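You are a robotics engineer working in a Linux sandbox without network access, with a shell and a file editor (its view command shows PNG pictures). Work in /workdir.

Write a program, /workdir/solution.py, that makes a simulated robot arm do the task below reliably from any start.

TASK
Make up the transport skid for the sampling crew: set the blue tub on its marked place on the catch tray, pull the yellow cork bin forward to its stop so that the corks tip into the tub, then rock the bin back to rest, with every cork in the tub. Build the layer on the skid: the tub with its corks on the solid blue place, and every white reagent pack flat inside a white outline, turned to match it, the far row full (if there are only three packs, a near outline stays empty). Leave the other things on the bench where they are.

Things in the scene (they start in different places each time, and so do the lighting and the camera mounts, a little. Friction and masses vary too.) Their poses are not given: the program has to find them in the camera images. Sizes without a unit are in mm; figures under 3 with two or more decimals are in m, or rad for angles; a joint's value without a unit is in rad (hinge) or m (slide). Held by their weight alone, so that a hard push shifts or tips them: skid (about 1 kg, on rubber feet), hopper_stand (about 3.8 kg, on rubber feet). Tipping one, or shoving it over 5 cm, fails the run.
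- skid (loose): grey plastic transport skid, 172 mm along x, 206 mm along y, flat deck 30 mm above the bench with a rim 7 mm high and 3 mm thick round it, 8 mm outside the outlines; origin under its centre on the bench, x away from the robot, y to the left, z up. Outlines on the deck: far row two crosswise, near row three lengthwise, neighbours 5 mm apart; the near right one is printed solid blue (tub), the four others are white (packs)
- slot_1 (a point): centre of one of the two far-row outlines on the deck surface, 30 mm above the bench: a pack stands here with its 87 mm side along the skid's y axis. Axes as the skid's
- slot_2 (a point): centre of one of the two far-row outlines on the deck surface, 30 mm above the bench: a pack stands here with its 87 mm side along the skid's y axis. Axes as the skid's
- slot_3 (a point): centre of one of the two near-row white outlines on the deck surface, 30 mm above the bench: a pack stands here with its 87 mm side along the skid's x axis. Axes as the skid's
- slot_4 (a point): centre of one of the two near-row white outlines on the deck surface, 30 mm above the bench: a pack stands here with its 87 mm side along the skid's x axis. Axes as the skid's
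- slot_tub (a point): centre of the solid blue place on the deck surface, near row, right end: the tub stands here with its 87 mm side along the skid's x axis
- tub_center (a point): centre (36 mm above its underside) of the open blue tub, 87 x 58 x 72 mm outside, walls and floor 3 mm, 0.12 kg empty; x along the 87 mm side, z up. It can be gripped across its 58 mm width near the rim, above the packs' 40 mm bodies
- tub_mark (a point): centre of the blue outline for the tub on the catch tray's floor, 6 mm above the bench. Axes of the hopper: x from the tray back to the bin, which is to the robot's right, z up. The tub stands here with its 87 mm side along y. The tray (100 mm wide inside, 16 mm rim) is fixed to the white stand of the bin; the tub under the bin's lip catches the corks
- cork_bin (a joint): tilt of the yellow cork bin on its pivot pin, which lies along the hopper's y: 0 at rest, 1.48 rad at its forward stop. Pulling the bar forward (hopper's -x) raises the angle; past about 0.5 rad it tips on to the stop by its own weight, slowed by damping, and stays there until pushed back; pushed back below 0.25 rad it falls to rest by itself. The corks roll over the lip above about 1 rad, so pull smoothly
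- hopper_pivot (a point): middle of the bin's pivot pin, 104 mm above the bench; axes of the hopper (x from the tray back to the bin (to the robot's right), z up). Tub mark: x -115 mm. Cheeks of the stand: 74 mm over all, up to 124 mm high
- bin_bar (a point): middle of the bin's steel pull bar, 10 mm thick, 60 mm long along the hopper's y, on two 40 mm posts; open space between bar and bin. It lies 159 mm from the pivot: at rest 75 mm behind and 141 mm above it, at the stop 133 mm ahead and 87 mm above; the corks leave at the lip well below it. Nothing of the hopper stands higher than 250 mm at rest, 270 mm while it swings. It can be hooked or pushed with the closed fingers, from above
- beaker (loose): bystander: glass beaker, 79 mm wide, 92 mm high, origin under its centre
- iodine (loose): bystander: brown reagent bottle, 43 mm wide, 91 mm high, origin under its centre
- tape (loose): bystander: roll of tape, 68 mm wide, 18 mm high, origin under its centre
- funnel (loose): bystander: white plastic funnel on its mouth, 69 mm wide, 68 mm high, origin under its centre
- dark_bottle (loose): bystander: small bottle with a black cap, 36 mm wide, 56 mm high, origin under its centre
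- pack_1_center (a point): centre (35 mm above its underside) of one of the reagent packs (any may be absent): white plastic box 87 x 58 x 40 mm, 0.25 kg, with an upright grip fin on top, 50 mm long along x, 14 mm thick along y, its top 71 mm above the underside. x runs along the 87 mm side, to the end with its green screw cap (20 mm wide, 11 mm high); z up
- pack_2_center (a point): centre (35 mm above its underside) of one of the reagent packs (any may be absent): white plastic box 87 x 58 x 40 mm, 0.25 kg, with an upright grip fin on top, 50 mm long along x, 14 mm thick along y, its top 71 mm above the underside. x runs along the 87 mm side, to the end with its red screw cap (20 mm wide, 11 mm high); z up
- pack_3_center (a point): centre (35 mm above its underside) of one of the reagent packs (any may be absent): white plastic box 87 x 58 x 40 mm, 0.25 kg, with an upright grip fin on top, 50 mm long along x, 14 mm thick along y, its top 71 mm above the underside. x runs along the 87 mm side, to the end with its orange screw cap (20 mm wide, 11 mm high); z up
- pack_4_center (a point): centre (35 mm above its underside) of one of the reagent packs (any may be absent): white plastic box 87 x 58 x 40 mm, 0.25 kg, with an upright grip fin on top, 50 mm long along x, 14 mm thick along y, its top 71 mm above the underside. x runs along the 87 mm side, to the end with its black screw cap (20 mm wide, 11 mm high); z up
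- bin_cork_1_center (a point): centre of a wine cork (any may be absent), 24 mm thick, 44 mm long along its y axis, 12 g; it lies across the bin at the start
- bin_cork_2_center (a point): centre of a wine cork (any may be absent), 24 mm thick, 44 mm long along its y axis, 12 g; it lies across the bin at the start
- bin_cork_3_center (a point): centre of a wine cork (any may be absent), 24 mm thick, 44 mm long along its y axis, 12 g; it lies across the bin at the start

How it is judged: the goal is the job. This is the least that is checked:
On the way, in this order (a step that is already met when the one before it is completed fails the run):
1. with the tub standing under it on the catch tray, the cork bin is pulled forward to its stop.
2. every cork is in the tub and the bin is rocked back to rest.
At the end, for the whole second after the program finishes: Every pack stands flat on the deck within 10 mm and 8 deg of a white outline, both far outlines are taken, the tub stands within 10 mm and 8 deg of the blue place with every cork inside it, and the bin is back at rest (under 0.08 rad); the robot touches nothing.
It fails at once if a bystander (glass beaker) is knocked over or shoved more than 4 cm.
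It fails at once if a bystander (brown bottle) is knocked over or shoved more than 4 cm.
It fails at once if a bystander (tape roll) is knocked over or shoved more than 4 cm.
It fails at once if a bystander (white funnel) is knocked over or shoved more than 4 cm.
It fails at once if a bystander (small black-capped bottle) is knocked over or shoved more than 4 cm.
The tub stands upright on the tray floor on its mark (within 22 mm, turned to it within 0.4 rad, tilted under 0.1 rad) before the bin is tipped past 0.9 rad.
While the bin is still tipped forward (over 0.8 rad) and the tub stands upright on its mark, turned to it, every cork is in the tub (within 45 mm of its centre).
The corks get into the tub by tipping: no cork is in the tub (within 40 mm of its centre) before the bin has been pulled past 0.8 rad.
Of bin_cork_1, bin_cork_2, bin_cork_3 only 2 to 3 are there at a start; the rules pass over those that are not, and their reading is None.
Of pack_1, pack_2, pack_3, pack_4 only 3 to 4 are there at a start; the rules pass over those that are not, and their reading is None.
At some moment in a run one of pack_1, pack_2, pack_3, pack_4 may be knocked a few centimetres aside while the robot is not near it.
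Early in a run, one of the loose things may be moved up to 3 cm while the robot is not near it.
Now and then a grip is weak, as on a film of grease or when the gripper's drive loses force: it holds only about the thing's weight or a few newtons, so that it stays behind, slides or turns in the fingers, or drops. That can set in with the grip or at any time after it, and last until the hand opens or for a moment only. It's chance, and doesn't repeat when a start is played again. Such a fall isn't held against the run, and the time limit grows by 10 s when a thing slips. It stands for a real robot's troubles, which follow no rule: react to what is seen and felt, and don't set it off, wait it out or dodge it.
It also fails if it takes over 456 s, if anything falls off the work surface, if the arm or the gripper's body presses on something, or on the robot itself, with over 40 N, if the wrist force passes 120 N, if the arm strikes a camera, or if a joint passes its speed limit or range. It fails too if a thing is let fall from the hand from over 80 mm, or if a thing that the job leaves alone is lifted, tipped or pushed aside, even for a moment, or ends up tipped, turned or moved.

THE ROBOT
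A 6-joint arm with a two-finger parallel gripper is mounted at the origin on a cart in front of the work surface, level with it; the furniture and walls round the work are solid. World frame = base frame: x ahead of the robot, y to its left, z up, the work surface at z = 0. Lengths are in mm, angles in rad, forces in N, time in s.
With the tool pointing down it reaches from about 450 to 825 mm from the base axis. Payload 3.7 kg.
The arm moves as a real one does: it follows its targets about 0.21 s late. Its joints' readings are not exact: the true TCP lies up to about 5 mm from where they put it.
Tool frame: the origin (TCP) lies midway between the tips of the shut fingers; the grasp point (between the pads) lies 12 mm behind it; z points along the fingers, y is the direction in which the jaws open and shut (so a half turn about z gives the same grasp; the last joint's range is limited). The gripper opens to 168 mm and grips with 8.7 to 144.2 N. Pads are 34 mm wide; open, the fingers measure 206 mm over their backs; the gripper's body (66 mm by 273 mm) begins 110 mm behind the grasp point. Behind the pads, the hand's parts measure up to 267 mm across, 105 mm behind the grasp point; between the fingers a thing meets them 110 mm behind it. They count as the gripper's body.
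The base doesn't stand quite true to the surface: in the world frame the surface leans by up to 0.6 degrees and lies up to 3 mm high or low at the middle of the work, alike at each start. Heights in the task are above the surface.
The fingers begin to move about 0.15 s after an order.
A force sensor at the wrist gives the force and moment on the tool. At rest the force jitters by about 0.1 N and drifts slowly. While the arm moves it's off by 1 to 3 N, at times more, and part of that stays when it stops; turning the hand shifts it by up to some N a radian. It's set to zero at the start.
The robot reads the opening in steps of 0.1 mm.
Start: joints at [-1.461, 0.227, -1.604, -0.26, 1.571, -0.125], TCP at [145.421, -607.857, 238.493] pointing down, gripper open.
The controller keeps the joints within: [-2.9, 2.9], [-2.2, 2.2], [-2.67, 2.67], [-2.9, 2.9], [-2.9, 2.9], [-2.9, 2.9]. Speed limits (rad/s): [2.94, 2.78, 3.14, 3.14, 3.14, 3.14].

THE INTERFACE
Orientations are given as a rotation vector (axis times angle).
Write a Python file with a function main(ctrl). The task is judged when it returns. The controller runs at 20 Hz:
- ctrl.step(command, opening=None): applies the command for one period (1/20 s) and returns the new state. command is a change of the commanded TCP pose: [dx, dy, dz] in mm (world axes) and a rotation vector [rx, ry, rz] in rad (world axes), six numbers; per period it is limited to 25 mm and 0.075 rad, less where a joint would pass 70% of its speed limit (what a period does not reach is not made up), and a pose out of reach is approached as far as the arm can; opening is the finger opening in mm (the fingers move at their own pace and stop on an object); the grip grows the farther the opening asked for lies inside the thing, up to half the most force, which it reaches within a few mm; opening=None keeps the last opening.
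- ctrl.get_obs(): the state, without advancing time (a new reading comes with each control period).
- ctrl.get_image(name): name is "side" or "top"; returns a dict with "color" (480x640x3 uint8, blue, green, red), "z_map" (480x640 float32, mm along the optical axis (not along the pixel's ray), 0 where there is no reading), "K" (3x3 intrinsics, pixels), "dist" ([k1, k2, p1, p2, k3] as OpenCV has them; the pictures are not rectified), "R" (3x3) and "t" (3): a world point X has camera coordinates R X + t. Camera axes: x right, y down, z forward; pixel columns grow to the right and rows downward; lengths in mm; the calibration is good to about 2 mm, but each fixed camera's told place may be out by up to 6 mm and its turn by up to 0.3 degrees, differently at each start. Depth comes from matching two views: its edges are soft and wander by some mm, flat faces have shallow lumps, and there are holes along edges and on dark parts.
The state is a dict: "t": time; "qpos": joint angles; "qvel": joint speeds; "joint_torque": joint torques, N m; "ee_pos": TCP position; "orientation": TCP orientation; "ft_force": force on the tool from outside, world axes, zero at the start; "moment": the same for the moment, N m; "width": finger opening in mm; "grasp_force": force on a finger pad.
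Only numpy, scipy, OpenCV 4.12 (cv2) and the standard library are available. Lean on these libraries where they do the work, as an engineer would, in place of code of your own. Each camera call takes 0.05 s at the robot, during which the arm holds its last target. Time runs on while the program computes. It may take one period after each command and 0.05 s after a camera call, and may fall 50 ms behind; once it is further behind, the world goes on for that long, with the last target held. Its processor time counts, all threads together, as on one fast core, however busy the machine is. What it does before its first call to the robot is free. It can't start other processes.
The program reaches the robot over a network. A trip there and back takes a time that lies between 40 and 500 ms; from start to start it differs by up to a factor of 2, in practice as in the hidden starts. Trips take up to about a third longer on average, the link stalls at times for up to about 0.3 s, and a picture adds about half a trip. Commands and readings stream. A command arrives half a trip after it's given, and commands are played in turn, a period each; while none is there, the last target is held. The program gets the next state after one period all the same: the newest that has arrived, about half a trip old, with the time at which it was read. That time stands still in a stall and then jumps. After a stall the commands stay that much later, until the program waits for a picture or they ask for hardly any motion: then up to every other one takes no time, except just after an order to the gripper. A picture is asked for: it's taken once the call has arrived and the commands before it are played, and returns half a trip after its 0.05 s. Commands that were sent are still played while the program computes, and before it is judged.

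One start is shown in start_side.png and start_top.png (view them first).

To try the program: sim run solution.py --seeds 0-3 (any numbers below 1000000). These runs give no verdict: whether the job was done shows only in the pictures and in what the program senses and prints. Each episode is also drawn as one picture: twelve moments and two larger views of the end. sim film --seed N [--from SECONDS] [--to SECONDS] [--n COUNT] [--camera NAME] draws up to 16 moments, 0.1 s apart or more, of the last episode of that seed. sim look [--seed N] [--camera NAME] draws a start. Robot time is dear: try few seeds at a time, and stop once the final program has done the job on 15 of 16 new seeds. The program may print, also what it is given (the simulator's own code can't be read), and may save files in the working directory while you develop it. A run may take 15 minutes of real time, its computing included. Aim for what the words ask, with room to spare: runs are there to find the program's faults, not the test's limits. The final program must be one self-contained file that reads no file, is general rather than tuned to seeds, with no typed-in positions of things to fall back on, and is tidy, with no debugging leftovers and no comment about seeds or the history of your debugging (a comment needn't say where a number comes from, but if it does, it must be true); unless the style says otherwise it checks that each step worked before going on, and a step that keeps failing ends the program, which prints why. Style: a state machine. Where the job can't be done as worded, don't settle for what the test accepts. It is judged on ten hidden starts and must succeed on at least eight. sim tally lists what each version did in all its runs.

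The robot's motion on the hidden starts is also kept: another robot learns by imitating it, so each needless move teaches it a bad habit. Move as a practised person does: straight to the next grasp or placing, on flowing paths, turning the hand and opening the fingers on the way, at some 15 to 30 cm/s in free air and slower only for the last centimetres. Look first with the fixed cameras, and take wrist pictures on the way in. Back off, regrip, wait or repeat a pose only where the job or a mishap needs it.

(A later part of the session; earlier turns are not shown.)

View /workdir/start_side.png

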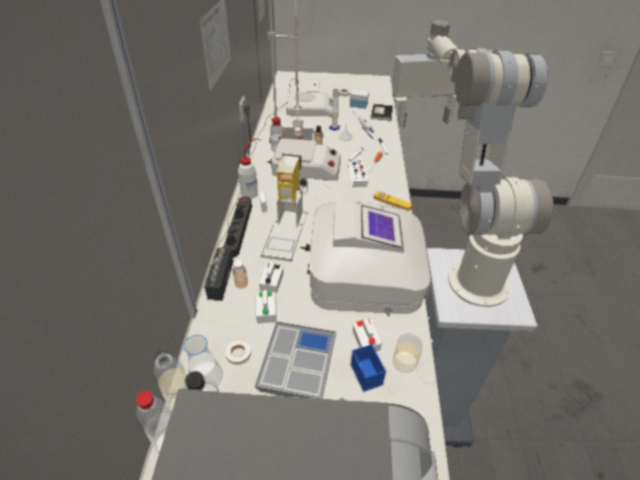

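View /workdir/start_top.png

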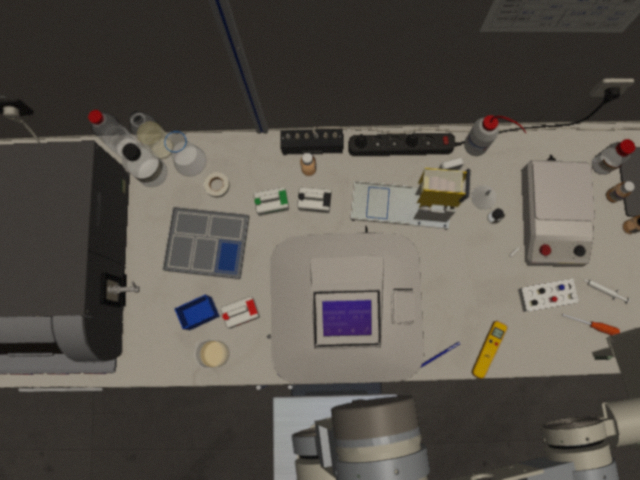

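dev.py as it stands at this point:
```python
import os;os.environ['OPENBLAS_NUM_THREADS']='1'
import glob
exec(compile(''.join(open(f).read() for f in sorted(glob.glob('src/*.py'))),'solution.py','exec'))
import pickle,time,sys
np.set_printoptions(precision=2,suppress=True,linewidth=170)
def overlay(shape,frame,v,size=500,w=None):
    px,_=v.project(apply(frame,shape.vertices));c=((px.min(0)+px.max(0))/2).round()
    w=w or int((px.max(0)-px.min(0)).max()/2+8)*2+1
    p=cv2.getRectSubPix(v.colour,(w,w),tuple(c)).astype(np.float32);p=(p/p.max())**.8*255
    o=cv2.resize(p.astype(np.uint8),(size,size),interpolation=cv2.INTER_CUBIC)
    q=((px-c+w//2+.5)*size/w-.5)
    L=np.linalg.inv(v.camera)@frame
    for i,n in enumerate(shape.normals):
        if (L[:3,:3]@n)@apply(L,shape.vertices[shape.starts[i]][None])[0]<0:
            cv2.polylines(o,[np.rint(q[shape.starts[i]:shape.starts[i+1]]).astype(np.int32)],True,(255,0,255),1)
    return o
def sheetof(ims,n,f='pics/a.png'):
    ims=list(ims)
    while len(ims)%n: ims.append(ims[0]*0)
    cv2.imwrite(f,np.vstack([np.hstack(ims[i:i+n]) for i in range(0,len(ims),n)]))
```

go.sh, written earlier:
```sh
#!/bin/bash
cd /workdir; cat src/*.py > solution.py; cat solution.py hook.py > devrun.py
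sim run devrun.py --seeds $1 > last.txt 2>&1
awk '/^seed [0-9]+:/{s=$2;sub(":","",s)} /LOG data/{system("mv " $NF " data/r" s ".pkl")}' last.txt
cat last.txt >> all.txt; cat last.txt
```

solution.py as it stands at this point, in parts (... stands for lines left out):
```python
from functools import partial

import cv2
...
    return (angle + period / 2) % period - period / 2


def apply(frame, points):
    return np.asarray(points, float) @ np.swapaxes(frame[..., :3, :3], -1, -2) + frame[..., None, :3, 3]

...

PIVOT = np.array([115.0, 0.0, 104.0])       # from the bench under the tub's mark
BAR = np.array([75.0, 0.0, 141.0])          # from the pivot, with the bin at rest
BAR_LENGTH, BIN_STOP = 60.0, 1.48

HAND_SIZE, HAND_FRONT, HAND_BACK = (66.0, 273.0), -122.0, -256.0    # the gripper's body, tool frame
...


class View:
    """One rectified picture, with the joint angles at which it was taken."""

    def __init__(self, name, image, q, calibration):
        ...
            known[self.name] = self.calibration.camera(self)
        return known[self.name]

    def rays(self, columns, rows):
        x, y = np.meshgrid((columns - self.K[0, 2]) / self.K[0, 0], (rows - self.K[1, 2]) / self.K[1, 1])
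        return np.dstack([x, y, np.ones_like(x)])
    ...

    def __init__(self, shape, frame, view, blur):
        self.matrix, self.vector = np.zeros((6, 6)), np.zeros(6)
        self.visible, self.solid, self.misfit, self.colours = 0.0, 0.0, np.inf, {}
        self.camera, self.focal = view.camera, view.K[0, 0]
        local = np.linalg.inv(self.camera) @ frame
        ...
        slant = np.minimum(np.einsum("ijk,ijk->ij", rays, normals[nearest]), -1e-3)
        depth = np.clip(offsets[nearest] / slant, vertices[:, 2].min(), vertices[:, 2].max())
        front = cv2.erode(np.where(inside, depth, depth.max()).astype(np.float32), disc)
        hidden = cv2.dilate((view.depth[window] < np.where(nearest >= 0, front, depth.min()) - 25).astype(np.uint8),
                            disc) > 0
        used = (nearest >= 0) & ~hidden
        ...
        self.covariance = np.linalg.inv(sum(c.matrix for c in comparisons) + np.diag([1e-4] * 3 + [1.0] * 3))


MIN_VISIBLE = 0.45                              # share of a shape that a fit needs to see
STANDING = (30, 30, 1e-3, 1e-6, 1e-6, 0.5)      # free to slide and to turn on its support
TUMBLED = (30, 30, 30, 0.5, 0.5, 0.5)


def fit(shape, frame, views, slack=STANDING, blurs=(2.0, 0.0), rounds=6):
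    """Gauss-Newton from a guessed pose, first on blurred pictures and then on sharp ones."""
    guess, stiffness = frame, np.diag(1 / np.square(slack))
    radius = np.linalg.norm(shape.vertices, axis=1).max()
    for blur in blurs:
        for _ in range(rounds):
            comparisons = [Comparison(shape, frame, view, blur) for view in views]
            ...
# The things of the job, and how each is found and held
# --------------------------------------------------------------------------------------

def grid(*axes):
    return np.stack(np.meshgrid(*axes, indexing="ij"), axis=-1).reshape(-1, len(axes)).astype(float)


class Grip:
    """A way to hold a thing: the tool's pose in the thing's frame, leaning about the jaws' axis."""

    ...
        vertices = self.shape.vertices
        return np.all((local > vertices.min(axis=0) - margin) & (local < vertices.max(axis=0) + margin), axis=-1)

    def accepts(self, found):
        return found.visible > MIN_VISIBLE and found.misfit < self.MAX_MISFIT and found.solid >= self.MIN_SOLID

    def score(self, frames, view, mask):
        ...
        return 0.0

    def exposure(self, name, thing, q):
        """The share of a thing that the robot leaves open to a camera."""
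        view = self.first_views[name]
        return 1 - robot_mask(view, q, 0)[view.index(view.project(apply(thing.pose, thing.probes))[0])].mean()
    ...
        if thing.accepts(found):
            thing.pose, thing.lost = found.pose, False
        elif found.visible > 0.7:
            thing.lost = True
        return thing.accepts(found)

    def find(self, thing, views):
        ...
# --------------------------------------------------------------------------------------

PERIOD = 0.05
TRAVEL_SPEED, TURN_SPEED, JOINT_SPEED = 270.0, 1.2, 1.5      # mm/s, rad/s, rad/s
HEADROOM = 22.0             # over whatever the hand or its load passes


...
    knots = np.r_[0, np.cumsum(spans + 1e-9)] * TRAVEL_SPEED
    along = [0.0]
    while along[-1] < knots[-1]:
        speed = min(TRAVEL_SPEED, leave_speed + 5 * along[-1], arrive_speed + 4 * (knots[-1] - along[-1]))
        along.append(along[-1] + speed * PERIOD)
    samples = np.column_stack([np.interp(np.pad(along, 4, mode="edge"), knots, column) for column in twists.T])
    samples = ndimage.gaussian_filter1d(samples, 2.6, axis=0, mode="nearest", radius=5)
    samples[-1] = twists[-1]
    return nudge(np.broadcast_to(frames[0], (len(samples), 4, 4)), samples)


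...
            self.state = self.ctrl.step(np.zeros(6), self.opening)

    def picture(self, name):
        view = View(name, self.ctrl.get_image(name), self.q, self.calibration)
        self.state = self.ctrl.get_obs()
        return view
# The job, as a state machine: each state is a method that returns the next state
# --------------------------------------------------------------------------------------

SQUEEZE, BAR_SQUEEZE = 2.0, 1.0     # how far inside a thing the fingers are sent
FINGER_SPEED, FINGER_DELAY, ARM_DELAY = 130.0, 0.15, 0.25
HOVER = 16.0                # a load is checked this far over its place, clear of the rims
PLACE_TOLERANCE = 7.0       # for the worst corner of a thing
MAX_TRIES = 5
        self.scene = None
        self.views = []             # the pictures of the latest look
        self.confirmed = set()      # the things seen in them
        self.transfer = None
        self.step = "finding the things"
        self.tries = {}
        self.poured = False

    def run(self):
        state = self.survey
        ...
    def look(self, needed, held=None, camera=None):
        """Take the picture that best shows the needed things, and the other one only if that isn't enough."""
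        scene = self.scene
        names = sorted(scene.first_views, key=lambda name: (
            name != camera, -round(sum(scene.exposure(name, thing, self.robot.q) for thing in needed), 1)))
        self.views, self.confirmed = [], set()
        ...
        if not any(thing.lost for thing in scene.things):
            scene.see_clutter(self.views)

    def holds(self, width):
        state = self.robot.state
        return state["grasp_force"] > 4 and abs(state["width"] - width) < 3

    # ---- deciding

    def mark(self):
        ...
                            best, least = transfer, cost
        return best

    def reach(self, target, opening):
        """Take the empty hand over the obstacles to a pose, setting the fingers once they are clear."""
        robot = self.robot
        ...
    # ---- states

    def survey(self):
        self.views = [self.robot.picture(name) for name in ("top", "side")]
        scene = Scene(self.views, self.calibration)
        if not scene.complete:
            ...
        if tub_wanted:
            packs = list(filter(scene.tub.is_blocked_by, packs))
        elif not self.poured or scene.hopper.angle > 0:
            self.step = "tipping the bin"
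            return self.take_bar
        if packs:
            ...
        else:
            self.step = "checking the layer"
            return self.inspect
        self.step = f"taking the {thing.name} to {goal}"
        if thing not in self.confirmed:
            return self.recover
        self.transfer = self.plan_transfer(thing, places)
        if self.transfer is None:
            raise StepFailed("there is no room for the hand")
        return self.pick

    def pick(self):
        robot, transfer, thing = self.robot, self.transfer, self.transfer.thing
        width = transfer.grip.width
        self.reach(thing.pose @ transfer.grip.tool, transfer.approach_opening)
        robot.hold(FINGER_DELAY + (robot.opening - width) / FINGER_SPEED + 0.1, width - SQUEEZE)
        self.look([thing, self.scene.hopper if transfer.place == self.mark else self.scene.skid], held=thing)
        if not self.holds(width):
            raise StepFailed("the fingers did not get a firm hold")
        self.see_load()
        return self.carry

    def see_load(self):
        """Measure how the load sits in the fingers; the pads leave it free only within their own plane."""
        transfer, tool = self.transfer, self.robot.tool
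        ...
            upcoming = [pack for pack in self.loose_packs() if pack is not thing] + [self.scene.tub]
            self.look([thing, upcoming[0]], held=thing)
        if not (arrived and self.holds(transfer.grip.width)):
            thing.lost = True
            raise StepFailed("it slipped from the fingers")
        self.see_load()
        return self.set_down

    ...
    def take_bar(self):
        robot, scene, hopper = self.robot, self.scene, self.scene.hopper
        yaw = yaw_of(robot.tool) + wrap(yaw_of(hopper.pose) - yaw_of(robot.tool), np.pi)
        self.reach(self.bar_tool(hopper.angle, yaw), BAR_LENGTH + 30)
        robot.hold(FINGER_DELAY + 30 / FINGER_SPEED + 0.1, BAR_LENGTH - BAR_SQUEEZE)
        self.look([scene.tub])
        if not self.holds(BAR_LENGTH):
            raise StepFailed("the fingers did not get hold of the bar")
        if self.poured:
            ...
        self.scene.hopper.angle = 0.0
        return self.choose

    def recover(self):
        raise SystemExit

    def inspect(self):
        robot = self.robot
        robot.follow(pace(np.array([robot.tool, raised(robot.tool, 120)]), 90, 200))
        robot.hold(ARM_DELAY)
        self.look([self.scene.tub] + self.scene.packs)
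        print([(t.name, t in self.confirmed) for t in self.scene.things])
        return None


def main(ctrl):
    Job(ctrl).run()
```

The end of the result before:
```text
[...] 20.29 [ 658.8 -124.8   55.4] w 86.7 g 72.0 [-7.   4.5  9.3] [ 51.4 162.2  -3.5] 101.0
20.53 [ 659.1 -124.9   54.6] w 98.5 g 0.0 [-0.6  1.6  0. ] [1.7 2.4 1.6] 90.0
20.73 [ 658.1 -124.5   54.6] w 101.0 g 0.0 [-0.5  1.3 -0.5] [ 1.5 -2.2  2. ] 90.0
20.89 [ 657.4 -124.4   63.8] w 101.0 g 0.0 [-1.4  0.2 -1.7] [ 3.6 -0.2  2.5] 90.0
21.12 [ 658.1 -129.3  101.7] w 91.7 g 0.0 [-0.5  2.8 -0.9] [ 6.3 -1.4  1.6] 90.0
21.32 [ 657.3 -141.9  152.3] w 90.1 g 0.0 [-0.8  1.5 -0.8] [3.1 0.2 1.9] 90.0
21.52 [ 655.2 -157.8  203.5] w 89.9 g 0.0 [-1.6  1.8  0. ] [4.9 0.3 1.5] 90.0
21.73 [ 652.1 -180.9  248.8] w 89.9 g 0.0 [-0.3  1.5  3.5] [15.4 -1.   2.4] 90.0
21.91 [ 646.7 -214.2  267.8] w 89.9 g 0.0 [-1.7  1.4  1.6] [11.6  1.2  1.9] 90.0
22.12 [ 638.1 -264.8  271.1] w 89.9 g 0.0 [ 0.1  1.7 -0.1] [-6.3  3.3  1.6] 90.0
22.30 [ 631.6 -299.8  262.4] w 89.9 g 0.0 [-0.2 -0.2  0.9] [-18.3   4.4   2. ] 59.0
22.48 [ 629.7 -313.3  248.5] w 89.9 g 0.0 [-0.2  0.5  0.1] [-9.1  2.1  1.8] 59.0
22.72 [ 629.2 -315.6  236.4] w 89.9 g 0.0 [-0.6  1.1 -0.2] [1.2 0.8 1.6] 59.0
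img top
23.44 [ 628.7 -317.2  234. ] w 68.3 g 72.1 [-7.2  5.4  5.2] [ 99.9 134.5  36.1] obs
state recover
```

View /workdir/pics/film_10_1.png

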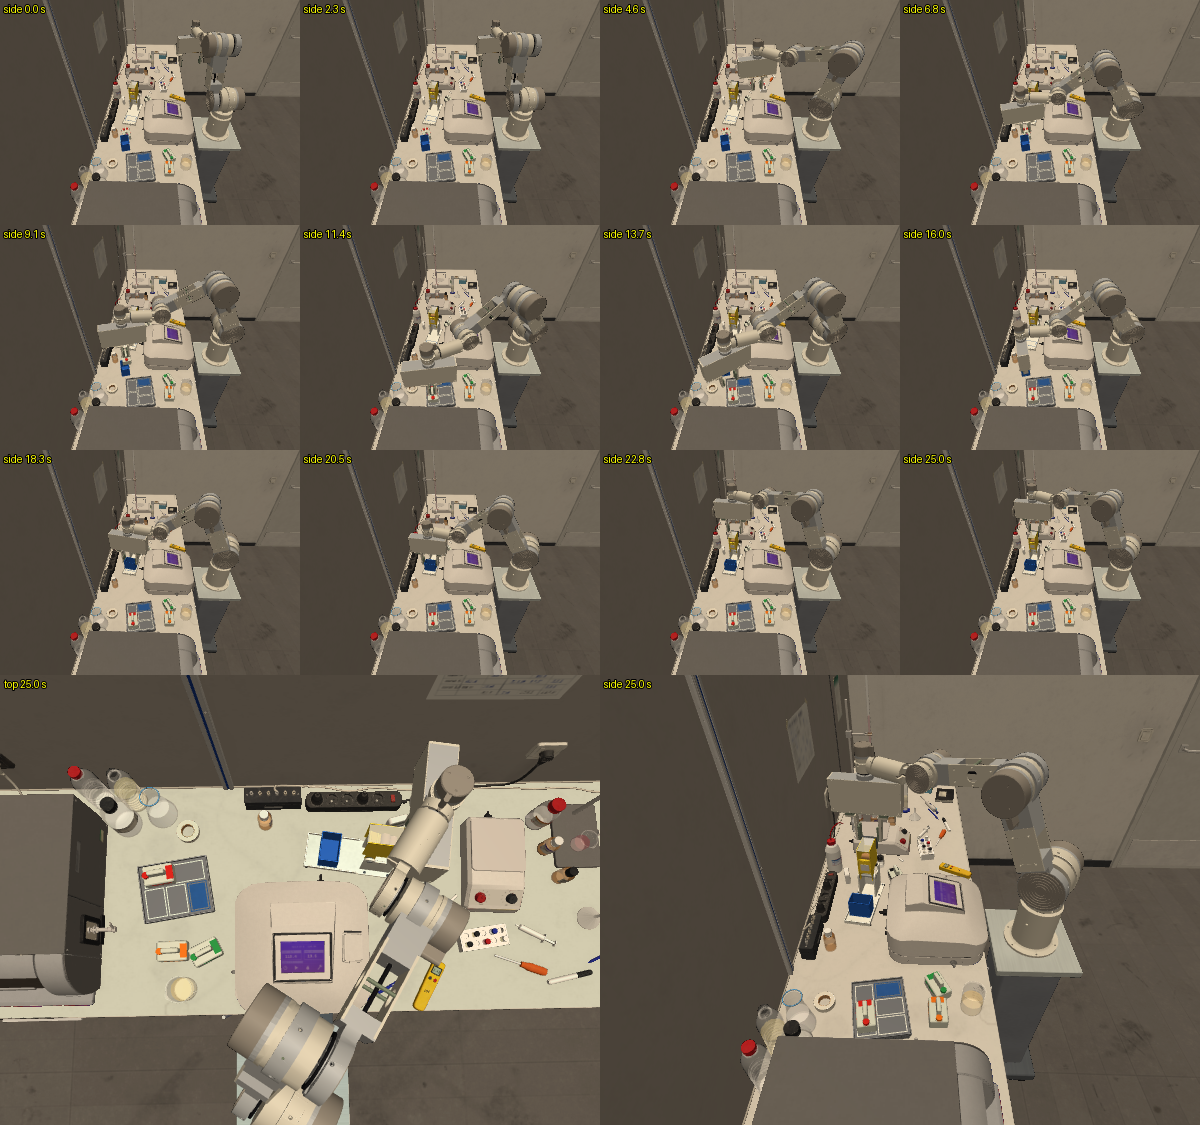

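```bash
cd /workdir; cat > lag.py <<'E'
import pickle,numpy as np
from scipy.optimize import least_squares
from scipy.signal import lfilter
np.set_printoptions(precision=3,suppress=True)
ev=pickle.load(open('data/r1.pkl','rb'));p=np.array([145.421,-607.857,238.493]);segs=[[]]
for e in ev:
    if e[0]=='step': p=p+e[2][:3];segs[-1].append((e[1]['t'],*p,*e[1]['ee_pos']))
    if e[0]=='img': segs.append([])
for s in segs:
    if len(s)<30: continue
    s=np.array(s);dt=.002;t0=np.median(s[:,0]-np.arange(len(s))*.05);tt=np.arange(t0-.5,s[-1,0]+.1,dt)
    def f(a):
        c=np.column_stack([np.interp(tt,t0+a[0]+np.arange(len(s))*.05,s[:,1+k]) for k in range(3)])-s[0,1:4]
        for tau in a[1:]: al=np.exp(-dt/max(tau,1e-4));c=lfilter([1-al],[1,-al],c,axis=0)
        return (np.column_stack([np.interp(s[:,0],tt,c[:,k]) for k in range(3)])+s[0,1:4]-s[:,4:])[8:].ravel()
    r=least_squares(f,[.4,.15,.04]);r1=least_squares(f,[.4,.15]);print(r.x,r.fun.std(),r1.x,r1.fun.std())
E
python3 lag.py
cat > replay.py <<'E'
import dev
from dev import *
class End(BaseException): pass
class Play:
    def __init__(s,seed): s.ev=[e for e in pickle.load(open(f'data/r{seed}.pkl','rb')) if e[0]!='state'];s.i=0;s.t=0;s.o=s.ev[0][1]
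    def get_obs(s):
        if s.i<len(s.ev) and s.ev[s.i][0]=='obs': s.o=s.ev[s.i][1];s.i+=1;s.t=s.o['t']
        return s.o
    def step(s,c,o=None):
        if s.i>=len(s.ev): raise End
        if s.ev[s.i][0]=='step': s.o=s.ev[s.i][1];s.i+=1;s.t=s.o['t']
        return s.o
    def get_image(s,n):
        while s.i<len(s.ev) and s.ev[s.i][0]!='img': s.i+=1
        if s.i>=len(s.ev) or s.ev[s.i][2]!=n: print('replay diverged');raise End
        s.i+=1;return s.ev[s.i-1][1]
def replay(seed,after=None):
    P=Play(seed);j=Job(P);look=j.look
    def l(*a,**k):
        r=look(*a,**k)
        if after: after(j,P.t)
        return r
    j.look=l
    try: j.run()
    except (End,SystemExit): pass
    return j
if __name__=='__main__':
    ims=[]
    def after(j,t):
        print('%.1f'%t,j.step,[v.name for v in j.views],' | '.join('%s%s %.1f %.1f %.1f'%(th.name[:3],'*' if th in j.confirmed else '!' if th.lost else '?',*th.pose[:2,3],np.degrees(yaw_of(th.pose))) for th in j.scene.things))
        for th in j.scene.things:
            if len(sys.argv)>2 and th.name.startswith(sys.argv[2]):
                for v in j.views: o=overlay(th.shape,th.pose,v,320,w=71 if th.shape in(PACK,TUB) else None);cv2.putText(o,'%.1f'%t,(0,15),0,.6,(0,0,255),2);ims.append(o)
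    replay(sys.argv[1],after)
    if ims: sheetof(ims,6)
E
python3 replay.py 1 red
```

View /workdir/pics/a.png

```text
[0.481 0.117 0.022] 0.9368873730879954 [0.5   0.119] 0.9356465119747744
[0.551 0.    0.064] 0.8910122280438958 [0.551 0.064] 0.8910175198390681
[0.527 0.094 0.   ] 1.4604837976078147 [0.527 0.094] 1.4604767967587988
[0.514 0.05  0.056] 1.2319577536429058 [0.543 0.076] 1.2347620895235814
[0.554 0.    0.072] 0.8515230580829558 [0.554 0.072] 0.85152288414701
7.3 taking the red pack to the skid ['side'] ski* 549.0 334.5 9.1 | hop? 657.4 -121.3 -98.9 | tub* 664.8 156.8 102.4 | gre* 362.3 245.1 115.7 | red? 671.1 62.1 105.2 | ora* 366.7 340.4 90.8 | bla? 523.4 -335.4 109.8
11.3 taking the red pack to the skid ['side', 'top'] ski* 548.8 335.4 9.0 | hop* 658.2 -121.8 -99.0 | tub* 665.7 156.0 103.5 | gre* 362.1 246.1 115.5 | red? 587.1 387.2 99.1 | ora* 366.6 341.1 90.7 | bla* 523.8 -335.5 109.8
15.9 taking the tub to the tray ['top'] ski* 549.8 334.4 9.2 | hop* 658.2 -121.8 -99.0 | tub? 665.7 156.0 103.5 | gre* 364.1 245.9 116.3 | red* 588.2 379.7 98.8 | ora* 368.2 340.8 91.2 | bla* 524.0 -335.5 109.7
19.1 taking the tub to the tray ['side'] ski* 549.5 334.8 9.1 | hop? 658.2 -121.8 -99.0 | tub? 658.2 -121.8 171.0 | gre* 362.7 245.6 115.4 | red* 586.9 379.1 99.4 | ora* 367.1 340.8 90.7 | bla? 524.0 -335.5 109.7
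23.4 tipping the bin ['top'] ski* 549.6 334.6 9.2 | hop? 658.2 -121.8 -99.0 | tub* 657.4 -121.5 170.7 | gre* 363.9 245.8 116.4 | red* 588.0 377.9 99.0 | ora* 367.8 340.8 91.3 | bla? 524.0 -335.5 109.7
tipping the bin: the fingers did not get hold of the bar
```

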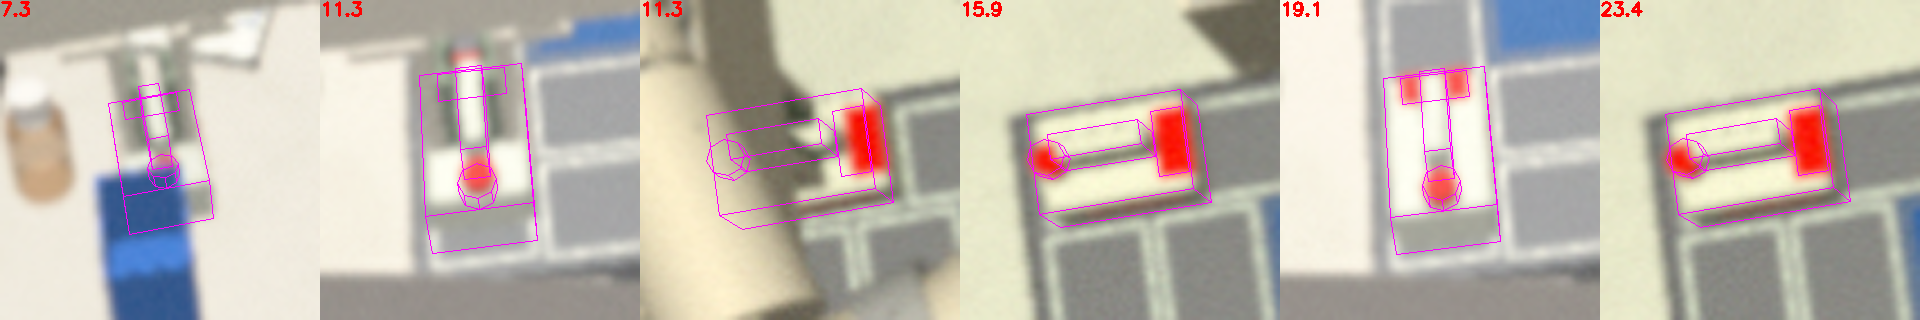

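```bash
cd /workdir; cat > ed.py <<'E'
def edit(f,*pairs):
    f=[g for g in __import__('glob').glob('src/*.py') if g.startswith('src/'+f)][0];s=open(f).read()
    for p in pairs:
        if len(p)==2:
            assert s.count(p[0])==1,(s.count(p[0]),p[0]);s=s.replace(*p)
        else:
            a=s.index(p[0]);b=s.index(p[1],a);s=s[:a]+p[2]+s[b:]
    open(f,'w').write(s)
E
python3 - <<'E'
from ed import edit
edit('b',("BAR_LENGTH, BIN_STOP = 60.0, 1.48","BAR_LENGTH = 70.0                           # over its rounded ends\nBIN_STOP = 1.48"))
edit('c',('''    """One rectified picture, with the joint angles at which it was taken."""''',"        self.K =",'''    """One rectified picture, with the robot's state when it was taken."""

    def __init__(self, name, image, state, calibration):
        self.name, self.calibration = name, calibration
        self.q, self.opening = np.array(state["qpos"]), state["width"]
'''),
("    def rays(self",'''    @cached_property
    def fingers(self):
        """The pixels that the fingers cover."""
        mask, tool = np.zeros(self.depth.shape, np.uint8), self.calibration.tool(self.q)
        for side in (1, -1):
            corners = grid((-PAD_WIDTH / 2, PAD_WIDTH / 2), side * (self.opening / 2 + np.array([0, FINGER_THICKNESS])),
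                           (0, HAND_FRONT))
            cv2.fillConvexPoly(mask, cv2.convexHull(np.rint(self.project(apply(tool, corners))[0]).astype(np.int32)), 1)
        return cv2.erode(mask, np.ones((3, 3), np.uint8)) > 0

    def rays(self'''),
("        hidden = cv2.dilate(","        used = ",'''        hidden = view.fingers[window] | (view.depth[window] < np.where(nearest >= 0, front, depth.min()) - 25)
        hidden = cv2.dilate(hidden.astype(np.uint8), disc) > 0
'''),
('''    guess, stiffness = frame, np.diag(1 / np.square(slack))
''','''    axes = np.kron(np.eye(2), axes)
    guess, stiffness = frame, axes @ np.diag(1 / np.square(slack)) @ axes.T
'''),("slack=STANDING, blurs","slack=STANDING, axes=np.eye(3), blurs"),
('''sharp ones."""''','''sharp ones.

    slack says how far the pose may stray from the guess, along and about the given axes.
    """'''),
("TUMBLED = (30, 30, 30, 0.5, 0.5, 0.5)\n","TUMBLED = (30, 30, 30, 0.5, 0.5, 0.5)\nPINCHED = (30, 1, 10, 0.005, 0.3, 0.005)        # tool axes: free to slide and to turn between the pads\n"))
edit('a',("import partial","import cached_property, partial"),("def apply(",'''def grid(*axes):
    return np.stack(np.meshgrid(*axes, indexing="ij"), axis=-1).reshape(-1, len(axes)).astype(float)


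def apply('''))
edit('d',("def grid(","class Grip",""))
edit('f',("        view = View(name","\n\n",'''        image = self.ctrl.get_image(name)
        self.state = self.ctrl.get_obs()
        return View(name, image, self.state, self.calibration)'''),
("    samples[-1] = twists[-1]\n","    samples += SERVO_LAG / PERIOD * np.gradient(samples, axis=0) * np.minimum(np.arange(len(samples)) / 6, 1)[:, None]\n    samples[-1] = twists[-1]\n"),
("HEADROOM = 22.0","SERVO_LAG = 0.06            # targets lead the path by this much, so that the arm doesn't cut its corners\nHEADROOM = 22.0"),
("arrive_speed + 4 *","arrive_speed + 3.5 *"),("270.0, 1.2, 1.5","270.0, 1.15, 1.5"))
edit('g',("SQUEEZE, BAR_SQUEEZE = 2.0, 1.0 ","SQUEEZE, BAR_SQUEEZE = 3.0, 2.0 "),
("    def holds(","    # ---- deciding",'''    def holds(self, width, force=0.0):
        """Whether something of this width keeps the fingers apart, with at least this force."""
        state = self.robot.state
        return state["grasp_force"] >= force and -2 < state["width"] - width < 3

    def see_load(self, aloft):
        """Measure how the load sits in the fingers. If it seems to have shifted, both cameras are asked."""
        transfer, thing = self.transfer, self.transfer.thing
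        tool = self.calibration.tool(self.views[-1].q)
        expected = tool @ transfer.in_hand
        found = fit(thing.shape, expected, self.views, blurs=(1.5, 0.0))
        if not thing.accepts(found, MIN_VISIBLE_HELD) or np.linalg.norm((found.pose - expected)[:3, 3]) > 3:
            self.views += [self.robot.picture(name) for name in CAMERAS if name not in [v.name for v in self.views]]
            slides = grid(np.arange(-36, 37, 3), [0], np.arange(-3, 22, 3) if aloft else [0])
            if aloft:
                turns = pose(rotvec=grid([0], np.arange(-0.6, 0.61, 0.1), [0]))
                frames = tool @ (pose(slides)[:, None] @ turns).reshape(-1, 4, 4) @ transfer.in_hand
            else:
                frames = pose(slides[:, :1] * np.cross(tool[:3, 1], (0, 0, 1))) @ expected
            guess = frames[sum(thing.score(frames, view, view.mask(thing.colour)) for view in self.views).argmax()]
            found = fit(thing.shape, guess, self.views, *((PINCHED, tool[:3, :3]) if aloft else ()), blurs=(1.5, 0.0))
        shift = twist_between(transfer.in_hand, np.linalg.inv(tool) @ found.pose) * (1, 0, 1, 0, 1, 0)
        print('   load',aloft,len(self.views),twist_between(transfer.in_hand, np.linalg.inv(tool) @ found.pose)*(1,1,1,57,57,57),'%.2f %.2f %.2f'%(found.visible,found.solid,found.misfit),thing.accepts(found, MIN_VISIBLE_HELD),'g %.0f'%self.robot.state['grasp_force']) #DBG
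        if thing.accepts(found, MIN_VISIBLE_HELD):
            transfer.in_hand = nudge(transfer.in_hand, shift if np.linalg.norm(shift[:3]) > 3 else shift / 3)
        thing.pose = self.robot.tool @ transfer.in_hand

'''),
("    def see_load(self):","    def carry",""),
("        self.see_load()\n        return self.carry","        self.see_load(aloft=False)\n        return self.carry"),
("        self.see_load()\n","        self.see_load(aloft=True)\n"),
("if not self.holds(width):","if not self.holds(width, FIRM_GRIP):"),
("if not self.holds(BAR_LENGTH):","if not self.holds(BAR_LENGTH - 1, FIRM_GRIP):"),
("HOVER = 16.0","FIRM_GRIP = 6.0             # N\nLONG_WAY = 350.0            # after a longer move to a thing, it is looked at again before it is gripped\nHOVER = 16.0"),
('''for name in ("top", "side")]''','for name in CAMERAS]'),
("sorted(scene.first_views,","sorted(CAMERAS,"),
('''        return self.pick

''','''        distance = np.linalg.norm((thing.pose - self.robot.tool)[:3, 3])
        on_tray = scene.support(thing.pose[:3, 3]) == TRAY_FLOOR
        return self.approach if distance > LONG_WAY and not (on_tray or self.approached) else self.pick

    def approach(self):
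        """Go as far along the way to the thing as leaves it in view, and see whether it is still there."""
        robot, scene, transfer, thing = self.robot, self.scene, self.transfer, self.transfer.thing
        arch = self.free_arch(thing.pose @ transfer.grip.tool, transfer.approach_opening)
        joints = self.calibration.joints(arch)
        last = next((index for index in range(len(arch) - 2, 0, -1)
                     if max(scene.exposure(name, thing, joints[index]) for name in CAMERAS) > 0.75), 1)
        self.reach(arch[:last + 1], transfer.approach_opening, arrive_speed=150)
        robot.hold(ARM_DELAY)
        self.look([thing])
        self.approached = True
        return self.choose

'''),
("        self.poured = False\n","        self.approached = self.poured = False\n"),
("    def reach(","        clear = ",'''    def free_arch(self, target, opening):
        """The empty hand's path to a pose."""
        arch = plan_arch(self.robot.tool, target, hand_points(opening), self.scene.height_map(),
                         finger_points(self.robot.opening))
        if arch is None:
            raise StepFailed("there is no free path")
        return arch

    def reach(self, path, opening, arrive_speed=40):
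        """Take the empty hand along a path, setting the fingers once they are clear."""
        robot = self.robot
        frames = pace(path, 90, arrive_speed)
'''),
("        self.reach(thing.pose @ transfer.grip.tool, transfer.approach_opening)\n","        self.approached = False\n        self.reach(self.free_arch(thing.pose @ transfer.grip.tool, opening), opening)\n"),
("        width = transfer.grip.width\n","        width, opening = transfer.grip.width, transfer.approach_opening\n"),
("self.reach(self.bar_tool(hopper.angle, yaw), BAR_LENGTH + 30)","self.reach(self.free_arch(self.bar_tool(hopper.angle, yaw), BAR_LENGTH + 30), BAR_LENGTH + 30)"),
('''            thing.lost = True
            raise''','''            spot = self.robot.state["ee_pos"]
            thing.pose, thing.lost = level_pose(*spot[:2], self.scene.support(spot), yaw_of(thing.pose)), True
            raise'''),
("    def recover(","    def inspect",'''    def recover(self):
        """Let go, and find what is in doubt; the arm moves aside only if it hides something."""
        robot, scene = self.robot, self.scene
        robot.hold(ARM_DELAY, max(robot.opening, min(robot.state["width"] + 6, 160)))
        doubtful = [thing for thing in scene.things if thing.lost or thing is self.subject]
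        if not self.looked_in_vain:
            self.look(doubtful)
        if not self.confirmed.issuperset(doubtful) or self.looked_in_vain:
            self.stand_back(doubtful)
            self.look(doubtful)
        self.looked_in_vain = not self.confirmed.issuperset(doubtful)
        if self.looked_in_vain:
            raise StepFailed("can't find the " + " or the ".join(thing.name for thing in set(doubtful) - self.confirmed))
        return self.choose

    def stand_back(self, things):
        """Take the hand to the nearest place from which the top camera sees all round the things."""
        robot, view = self.robot, self.scene.first_views["top"]
        reach = 45 + 50 * self.looked_in_vain
        spots = np.vstack([thing.pose[:3, 3] + grid((-reach, 0, reach), (-reach, 0, reach), [40]) for thing in things])
        pixels = view.index(view.project(spots)[0])
        start = robot.tool
        targets = pose(grid(np.arange(420, 661, 40), np.arange(-400, 401, 40), (170, 280)),
                       (0, 0, yaw_of(start))) @ pose(rotvec=(np.pi, 0, 0))
        heights = self.scene.height_map()
        targets = targets[heights.lift_needed(apply(targets, hand_points(robot.opening))) < -HEADROOM]
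        for target in sorted(targets, key=lambda target: np.linalg.norm((target - start)[:3, 3])):
            q = inverse_kinematics(target)
            if np.isfinite(q).all() and not robot_mask(view, q, 0)[pixels].any() and turning(start, target) < np.inf:
                self.reach(self.free_arch(target, robot.opening), robot.opening, arrive_speed=150)
                robot.hold(ARM_DELAY)
                return

'''),
("        self.transfer = None\n","        self.subject = self.transfer = None\n"),
("self.approached = self.poured = False","self.approached = self.looked_in_vain = self.poured = False"),
('''        self.step = f"taking the {thing.name} to {goal}"''','''        self.step, self.subject = f"taking the {thing.name} to {goal}", thing'''),
('''            self.step = "tipping the bin"''','''            self.step, self.subject = "tipping the bin", scene.tub'''),
)
edit('d',('''    def accepts(self, found):
        return found.visible > MIN_VISIBLE and found.misfit < self.MAX_MISFIT and found.solid >= self.MIN_SOLID''','''    def accepts(self, found, min_visible=MIN_VISIBLE):
        return found.visible > min_visible and found.misfit < self.MAX_MISFIT and found.solid >= self.MIN_SOLID'''))
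edit('c',("MIN_VISIBLE = 0.45                              #","MIN_VISIBLE, MIN_VISIBLE_HELD = 0.45, 0.15      #"),("HUES = {",'CAMERAS = ("top", "side")\nHUES = {'),("self.colours = 0.0, 0.0, np.inf","self.colours = 0.0, 1.0, np.inf"))
edit('e',('''        """The share of a thing that the robot leaves open to a camera."""''',"\n\n",'''        """The share of a thing that the robot and the tall furnishings leave open to a camera."""
        view, points = self.first_views[name], apply(thing.pose, thing.probes)
        covered = robot_mask(view, q, 0)[view.index(view.project(points)[0])]
        return 1 - np.mean(covered | (view.seen_beyond(points) < -110))'''))
E
time ./go.sh 0-3
```

```text
seed 0: stopped at 89.43 s: the program stopped with an error, or used up its computing time (89.43 s, 3.52 s of it while the program computed)
  peaks (forces smoothed over 0.04 s; joint_speed as a share of its limit): {'wrist_N': 64.72, 'joint_speed': 0.51}
  printed:
    Traceback (most recent call last):
      File "/workdir/devrun.py", line 1436, in main
        pickle.dump(r.ev,open(fn,'wb'))
        ~~~~~~~~~~~^^^^^^^^^^^^^^^^^^^^
    OSError: [Errno 27] File too large
    4.3 taking the tub to the tray at [ 527.1 -328.    -0. ] yaw 83 tilt 0 grip w87 cost 0.0 open 123/101
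       load False 2 [ 1.3 -2.7 -0.   0.   0.  -2.2] 0.09 1.00 0.24 False g 72
       load True 1 [ 2.5  0.7  0.   0.  -0.  -2.9] 0.84 0.98 0.28 True g 72
    25.9 taking the green pack to the skid at [683.3 166.7  -0. ] yaw 99 tilt 0 grip w14 cost 0.0 open 50/28
       load False 1 [-0.4 -0.4 -0.   0.   0.  -0.9] 0.55 1.00 0.28 True g 72
       load True 1 [-1.6  0.3 -0.   0.  -0.  -1.1] 0.56 0.93 0.28 True g 72
    31.8 taking the black pack to the skid at [367.8 242.3  -0. ] yaw 80 tilt 0 grip w14 cost 0.0 open 50/28
       load False 1 [-1.2  1.1 -0.   0.   0.   0.2] 0.49 0.95 0.28 True g 72
       load True 1 [-0.6  0.6 -0.   0.  -0.  -1.3] 0.53 0.98 0.38 True g 72
    39.1 taking the red pack to the skid at [375.3 349.8  -0. ] yaw 102 tilt 0 grip w14 cost 0.0 open 50/28
       load False 1 [ 0.1  1.4  0.  -0.  -0.   0.9] 0.52 1.00 0.29 True g 72
       load True 2 [ 0.2 -0.7  6.5  0.  -1.2  0. ] 0.37 0.99 0.29 True g 72
    46.9 taking the tub to the skid at [ 661.4 -106.1    6. ] yaw -5 tilt 0 grip w87 cost 0.0 open 123/92
       load False 1 [ 1.1  1.2  0.   0.  -0.  -0.3] 0.85 0.99 0.26 True g 72
       load True 2 [12.9  0.   8.3  0.1  9.   0.1] 0.55 1.00 0.30 True g 72
    56.3 taking the green pack to the skid at [591.4 360.4  30. ] yaw 90 tilt 0 grip w14 cost 0.0 open 20/23
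       load False 2 [-0.8  0.6 -0.  -0.   0.   0. ] 0.53 1.00 0.32 True g 72
       load True 1 [-1.3 -0.2 -0.   0.  -0.  -0.4] 0.57 0.97 0.34 True g 72
    62.8 taking the red pack to the skid at [514.4 328.9  30. ] yaw 169 tilt 0 grip w14 cost 0.0 open 20/19
       load False 2 [-2.4 -1.6 -0.  -0.   0.   3. ] 0.36 1.00 0.39 True g 72
       load True 2 [-14.7  -0.6  11.6  -0.  -19.5  -0. ] 0.49 0.97 0.42 True g 72
    70.9 taking the green pack to the skid at [603.5 354.9  30. ] yaw 73 tilt 0 grip w14 cost 0.0 open 20/19
       load False 2 [-1.8 -0.6  0.1  0.1 -0.   0.8] 0.50 0.99 0.35 True g 72
       load True 2 [-1.  -0.3  0.1  0.  -0.   0.5] 0.51 0.99 0.28 True g 72
    78.6 taking the red pack to the skid at [514.8 324.6  30. ] yaw 169 tilt 0 grip w14 cost 0.0 open 20/19
       load False 2 [ 8.9 -2.6 -0.8  0.6 -0.   6.4] 0.32 0.82 0.58 False g 72
       load True 2 [-1.3  1.4  0.1  0.  -0.   0.4] 0.21 1.00 0.21 True g 72
    [('skid', False), ('hopper', True), ('tub', False), ('green pack', True), ('red pack', True), ('black pack', False)]
       END green pack [46. 46.] [ 1.9 -0.3 -0. ] 0.3 deg True
       END red pack [-31.5   0. ] [ 3.2  0.8 -0. ] -2.3 deg True
       END black pack [ 46. -46.] [ 0.2 -2.2 -0. ] -0.9 deg False
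       END tub [-31.5 -63. ] [0. 0. 0.] 0.0 deg False
    t=89.3 pictures tststststsssssstssststsststststststst LOG data/run_538873.pkl
seed 1: stopped at 91.17 s: the program stopped with an error, or used up its computing time (91.17 s, 5.03 s of it while the program computed)
  peaks (forces smoothed over 0.04 s; joint_speed as a share of its limit): {'wrist_N': 36.7, 'joint_speed': 0.51}
  printed:
    Traceback (most recent call last):
      File "/workdir/devrun.py", line 1436, in main
        pickle.dump(r.ev,open(fn,'wb'))
        ~~~~~~~~~~~^^^^^^^^^^^^^^^^^^^^
    OSError: [Errno 27] File too large
    6.5 taking the red pack to the skid at [672.4  64.4   0. ] yaw 100 tilt 0 grip w14 cost 0.5 open 50/28
       load False 2 [-4.9 -3.1 -0.  -0.  -0.  11. ] 0.55 0.85 0.47 True g 72
       load True 2 [ 7.6 -0.6  2.7 -0.  -1.1  0. ] 0.54 0.99 0.54 True g 72
    14.8 taking the tub to the tray at [665.  156.4  -0. ] yaw 101 tilt 0 grip w87 cost 0.0 open 123/101
       load False 1 [ 1.2  0.1  0.  -0.   0.   1.2] 0.15 0.67 0.16 True g 72
       load True 2 [ 2.1 -1.   0.   0.   0.  -6. ] 0.84 0.97 0.33 True g 72
    37.2 taking the black pack to the skid at [ 524.9 -336.2   -0. ] yaw 110 tilt 0 grip w14 cost 2.8 open 50/28
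       load False 1 [ 0.1 -1.  -0.1 -0.5 -0.  -0.6] 0.52 0.99 0.28 True g 72
       load True 1 [-0.4  1.1  0.3  1.7  0.   2. ] 0.64 0.95 0.49 True g 72
    48.3 taking the green pack to the skid at [364.  243.8  -0. ] yaw 116 tilt 0 grip w14 cost 0.0 open 50/28
       load False 1 [-0.7  1.9 -0.  -0.   0.   1.3] 0.57 0.99 0.27 True g 72
       load True 2 [-18.8  -0.6   8.7   0.  -16.3  -0. ] 0.33 0.79 0.44 True g 72
    56.5 taking the orange pack to the skid at [338.3 384.2  -0. ] yaw 92 tilt 0 grip w14 cost 0.0 open 50/19
       load False 2 [-0.3 -1.5  0.   0.  -0.   0.3] 0.40 0.99 0.28 True g 72
       load True 2 [ 8.1 -0.1 -5.4 -0.  14.2  0. ] 0.17 1.00 0.57 False g 72
    65.9 taking the green pack to the skid at [520.5 392.9  30. ] yaw -171 tilt 0 grip w14 cost 0.0 open 20/19
       load False 2 [-2.8 -1.8  0.2 -0.3 -0.  -4.4] 0.19 0.88 0.16 True g 72
       load True 1 [ 0.6  0.5 -0.  -0.1 -0.  -0.8] 0.26 0.93 0.38 True g 72
    72.4 taking the tub to the skid at [ 658.  -121.2    6. ] yaw 171 tilt 0 grip w87 cost 0.0 open 123/92
       load False 2 [ 1.7 -3.4 -0.1 -0.2  0.  -2.8] 0.82 1.00 0.30 True g 72
       load True 2 [ 1.1 -1.1 -0.1  0.  -0.   0.7] 0.70 1.00 0.52 True g 72
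    [('skid', False), ('hopper', True), ('tub', True), ('green pack', False), ('red pack', True), ('orange pack', True), ('black pack', True)]
       END green pack [-31.5  63. ] [-0.5  0.  -0. ] 0.3 deg False
       END red pack [46. 46.] [ 5.6 -0.6  0. ] -0.4 deg True
       END orange pack [-31.5   0. ] [-1.6  1.7 -0. ] 0.8 deg True
       END black pack [ 46. -46.] [-1.7  0.3 -0. ] -0.2 deg True
       END tub [-31.5 -63. ] [-2.1  0.5  0. ] -0.6 deg True
    t=91.0 pictures tsssttststtststttssstststtststststtst LOG data/run_504456.pkl
seed 2: stopped at 57.42 s: the force at the wrist passed 120 N (57.42 s, 2.28 s of it while the program computed)
  peaks (forces smoothed over 0.04 s; joint_speed as a share of its limit): {'wrist_N': 122.31, 'joint_speed': 0.42}
  printed:
    5.9 taking the orange pack to the skid at [673.7  42.4  -0. ] yaw 96 tilt 0 grip w14 cost 0.5 open 50/28
       load False 1 [-2.7 -0.7 -0.   0.   0.  -2.4] 0.47 0.99 0.38 True g 72
       load True 1 [-0.6 -0.9  0.   0.   0.   0.4] 0.39 0.81 0.26 True g 72
    12.3 taking the tub to the tray at [680.2 168.3  -0. ] yaw -66 tilt 0 grip w87 cost 0.0 open 123/101
       load False 1 [ 1.5 -1.7  0.  -0.  -0.   1.5] 0.16 0.93 0.20 True g 72
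       load True 2 [-0.  -0.7 -0.   0.   0.  -2.6] 0.78 1.00 0.29 True g 72
    34.2 taking the black pack to the skid at [ 516.2 -313.1   -0. ] yaw 97 tilt 0 grip w14 cost 2.1 open 50/28
       load False 1 [ 0.1  1.2  0.1  0.6  0.  -1. ] 0.48 1.00 0.29 True g 72
       load True 1 [-1.  -0.2 -0.6  0.9  0.  -1.5] 0.60 0.99 0.44 True g 72
    43.1 taking the green pack to the skid at [374.2 242.9  -0. ] yaw 68 tilt 0 grip w14 cost 0.0 open 50/28
       load False 1 [ 1.1 -0.6  0.   0.   0.  -1.1] 0.50 0.98 0.35 True g 72
       load True 2 [ 0.7 -0.5 -0.2  0.1  4.2  0. ] 0.29 0.99 0.39 True g 72
    51.1 taking the red pack to the skid at [366.9 346.2  -0. ] yaw 109 tilt 0 grip w14 cost 0.0 open 50/19
       load False 2 [ 0.1  0.8 -0.  -0.   0.   0.4] 0.54 0.99 0.30 True g 72
    r/devrun.py", line 1431, in main
        try: job.run()
             ~~~~~~~^^
      File "/workdir/devrun.py", line 1087, in run
        state = state()
      File "/workdir/devrun.py", line 1417, in g
        r.ev.append(('state',n));x=f(self,*a,**k)
                                   ~^^^^^^^^^^^^^
      File "/workdir/devrun.py", line 1294, in carry
        self.robot.hold(ARM_DELAY)
        ~~~~~~~~~~~~~~~^^^^^^^^^^^
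      File "/workdir/devrun.py", line 1029, in hold
        self.state = self.ctrl.step(np.zeros(6), self.opening)
                     ~~~~~~~~~~~~~~^^^^^^^^^^^^^^^^^^^^^^^^^^^
      File "/workdir/devrun.py", line 1411, in step
        def step(s,cmd,opening=None): o=s.c.step(cmd,opening);s.ev.append(('step',o,np.array(cmd),opening));s.t=o['t'];s.o=o;return o
                                        ~~~~~~~~^^^^^^^^^^^^^
    Over: ended
    
       END green pack [-31.5  63. ] [-0.1  3.4 -0. ] 1.4 deg True
       END red pack [-31.5   0. ] [-1. -0. 16.] 0.0 deg False
       END orange pack [46. 46.] [-0.2  0.9 -0. ] 0.6 deg True
       END black pack [ 46. -46.] [-1.7 -0.9 -0. ] 0.7 deg True
       END tub [ 46. -46.] [ 144.1 -361.2  -24. ] 86.4 deg True
    t=57.2 pictures tsssttsttststttssstst LOG data/run_523374.pkl
seed 3: stopped at 68.45 s: the force at the wrist passed 120 N (68.45 s, 2.87 s of it while the program computed)
  peaks (forces smoothed over 0.04 s; joint_speed as a share of its limit): {'wrist_N': 122.16, 'joint_speed': 0.46}
  printed:
    7.3 taking the orange pack to the skid at [366.6 346.4  -0. ] yaw 103 tilt 0 grip w14 cost 0.0 open 50/28
       load False 1 [-0.2  0.1 -0.  -0.  -0.   0.6] 0.52 1.00 0.28 True g 72
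       load True 1 [ 0.1 -1.6  0.   0.   0.   1.4] 0.37 0.88 0.23 True g 72
    15.2 taking the tub to the tray at [360.7 235.9  -0. ] yaw -87 tilt 0 grip w87 cost 0.5 open 111/101
       load False 1 [-0.7 -0.5 -0.   0.  -0.  -0.4] 0.24 1.00 0.20 True g 16
       load True 2 [ 1.1  0.4  0.   0.   0.  -4.2] 0.82 0.99 0.30 True g 16
    40.0 taking the orange pack to the skid at [580.5 373.9  30. ] yaw 88 tilt 0 grip w14 cost 0.0 open 50/28
       load False 2 [-0.6  1.  -0.  -0.  -0.   0.4] 0.51 1.00 0.46 True g 8
       load True 2 [ 5.3 -1.6 23.9  0.   2.   0.1] 0.70 1.00 0.44 True g 75
    51.2 taking the green pack to the skid at [ 520.5 -336.3   -0. ] yaw 102 tilt 0 grip w14 cost 2.1 open 50/28
       load False 1 [ 0.4  1.5  0.2  0.3 -0.  -0.5] 0.49 0.96 0.30 True g 72
       load True 1 [-0.5  1.6 -0.3  0.4  0.  -0.6] 0.27 0.88 0.24 True g 72
    59.6 taking the red pack to the skid at [657.9  51.5  -0. ] yaw 115 tilt 0 grip w14 cost 1.2 open 50/28
       load False 1 [-1.2 -0.7 -0.2 -0.2 -0.   1.4] 0.64 0.99 0.28 True g 72
       load True 2 [ 7.9  0.4  1.8  0.  -7.2 -0. ] 0.48 0.86 0.53 True g 72
    68.1 taking the tub to the skid at [ 662.5 -121.3    6. ] yaw -12 tilt 0 grip w87 cost 0.0 open 123/92
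    79, in pick
        self.reach(self.free_arch(thing.pose @ transfer.grip.tool, opening), opening)
        ~~~~~~~~~~^^^^^^^^^^^^^^^^^^^^^^^^^^^^^^^^^^^^^^^^^^^^^^^^^^^^^^^^^^^^^^^^^^^
      File "/workdir/devrun.py", line 1218, in reach
        robot.follow(frames, np.where(clear, opening, robot.opening))
        ~~~~~~~~~~~~^^^^^^^^^^^^^^^^^^^^^^^^^^^^^^^^^^^^^^^^^^^^^^^^^
      File "/workdir/devrun.py", line 1017, in follow
        self.state, self.q = self.ctrl.step(command, self.opening), joints[index + 1]
                             ~~~~~~~~~~~~~~^^^^^^^^^^^^^^^^^^^^^^^
      File "/workdir/devrun.py", line 1411, in step
        def step(s,cmd,opening=None): o=s.c.step(cmd,opening);s.ev.append(('step',o,np.array(cmd),opening));s.t=o['t'];s.o=o;return o
                                        ~~~~~~~~^^^^^^^^^^^^^
    Over: ended
    
       END green pack [ 46. -46.] [-0.2 -1.3 -0. ] -0.4 deg False
       END red pack [-31.5   0. ] [0. 0. 0.] 0.0 deg False
       END orange pack [46. 46.] [-0.8 -2.4 -0. ] -0.7 deg False
       END tub [ 46. -46.] [  62.4 -396.4  -24. ] 76.0 deg False
    t=68.2 pictures tssstsssttstssttstttsts LOG data/run_519622.pkl
seed 0 drawn, picture: /workdir/pics/film_14_0.png
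seed 1 drawn, picture: /workdir/pics/film_14_1.png
seed 2 drawn, picture: /workdir/pics/film_14_2.png
seed 3 drawn, picture: /workdir/pics/film_14_3.png
4 run

real	3m25.192s
user	0m0.098s
sys	0m0.075s
```

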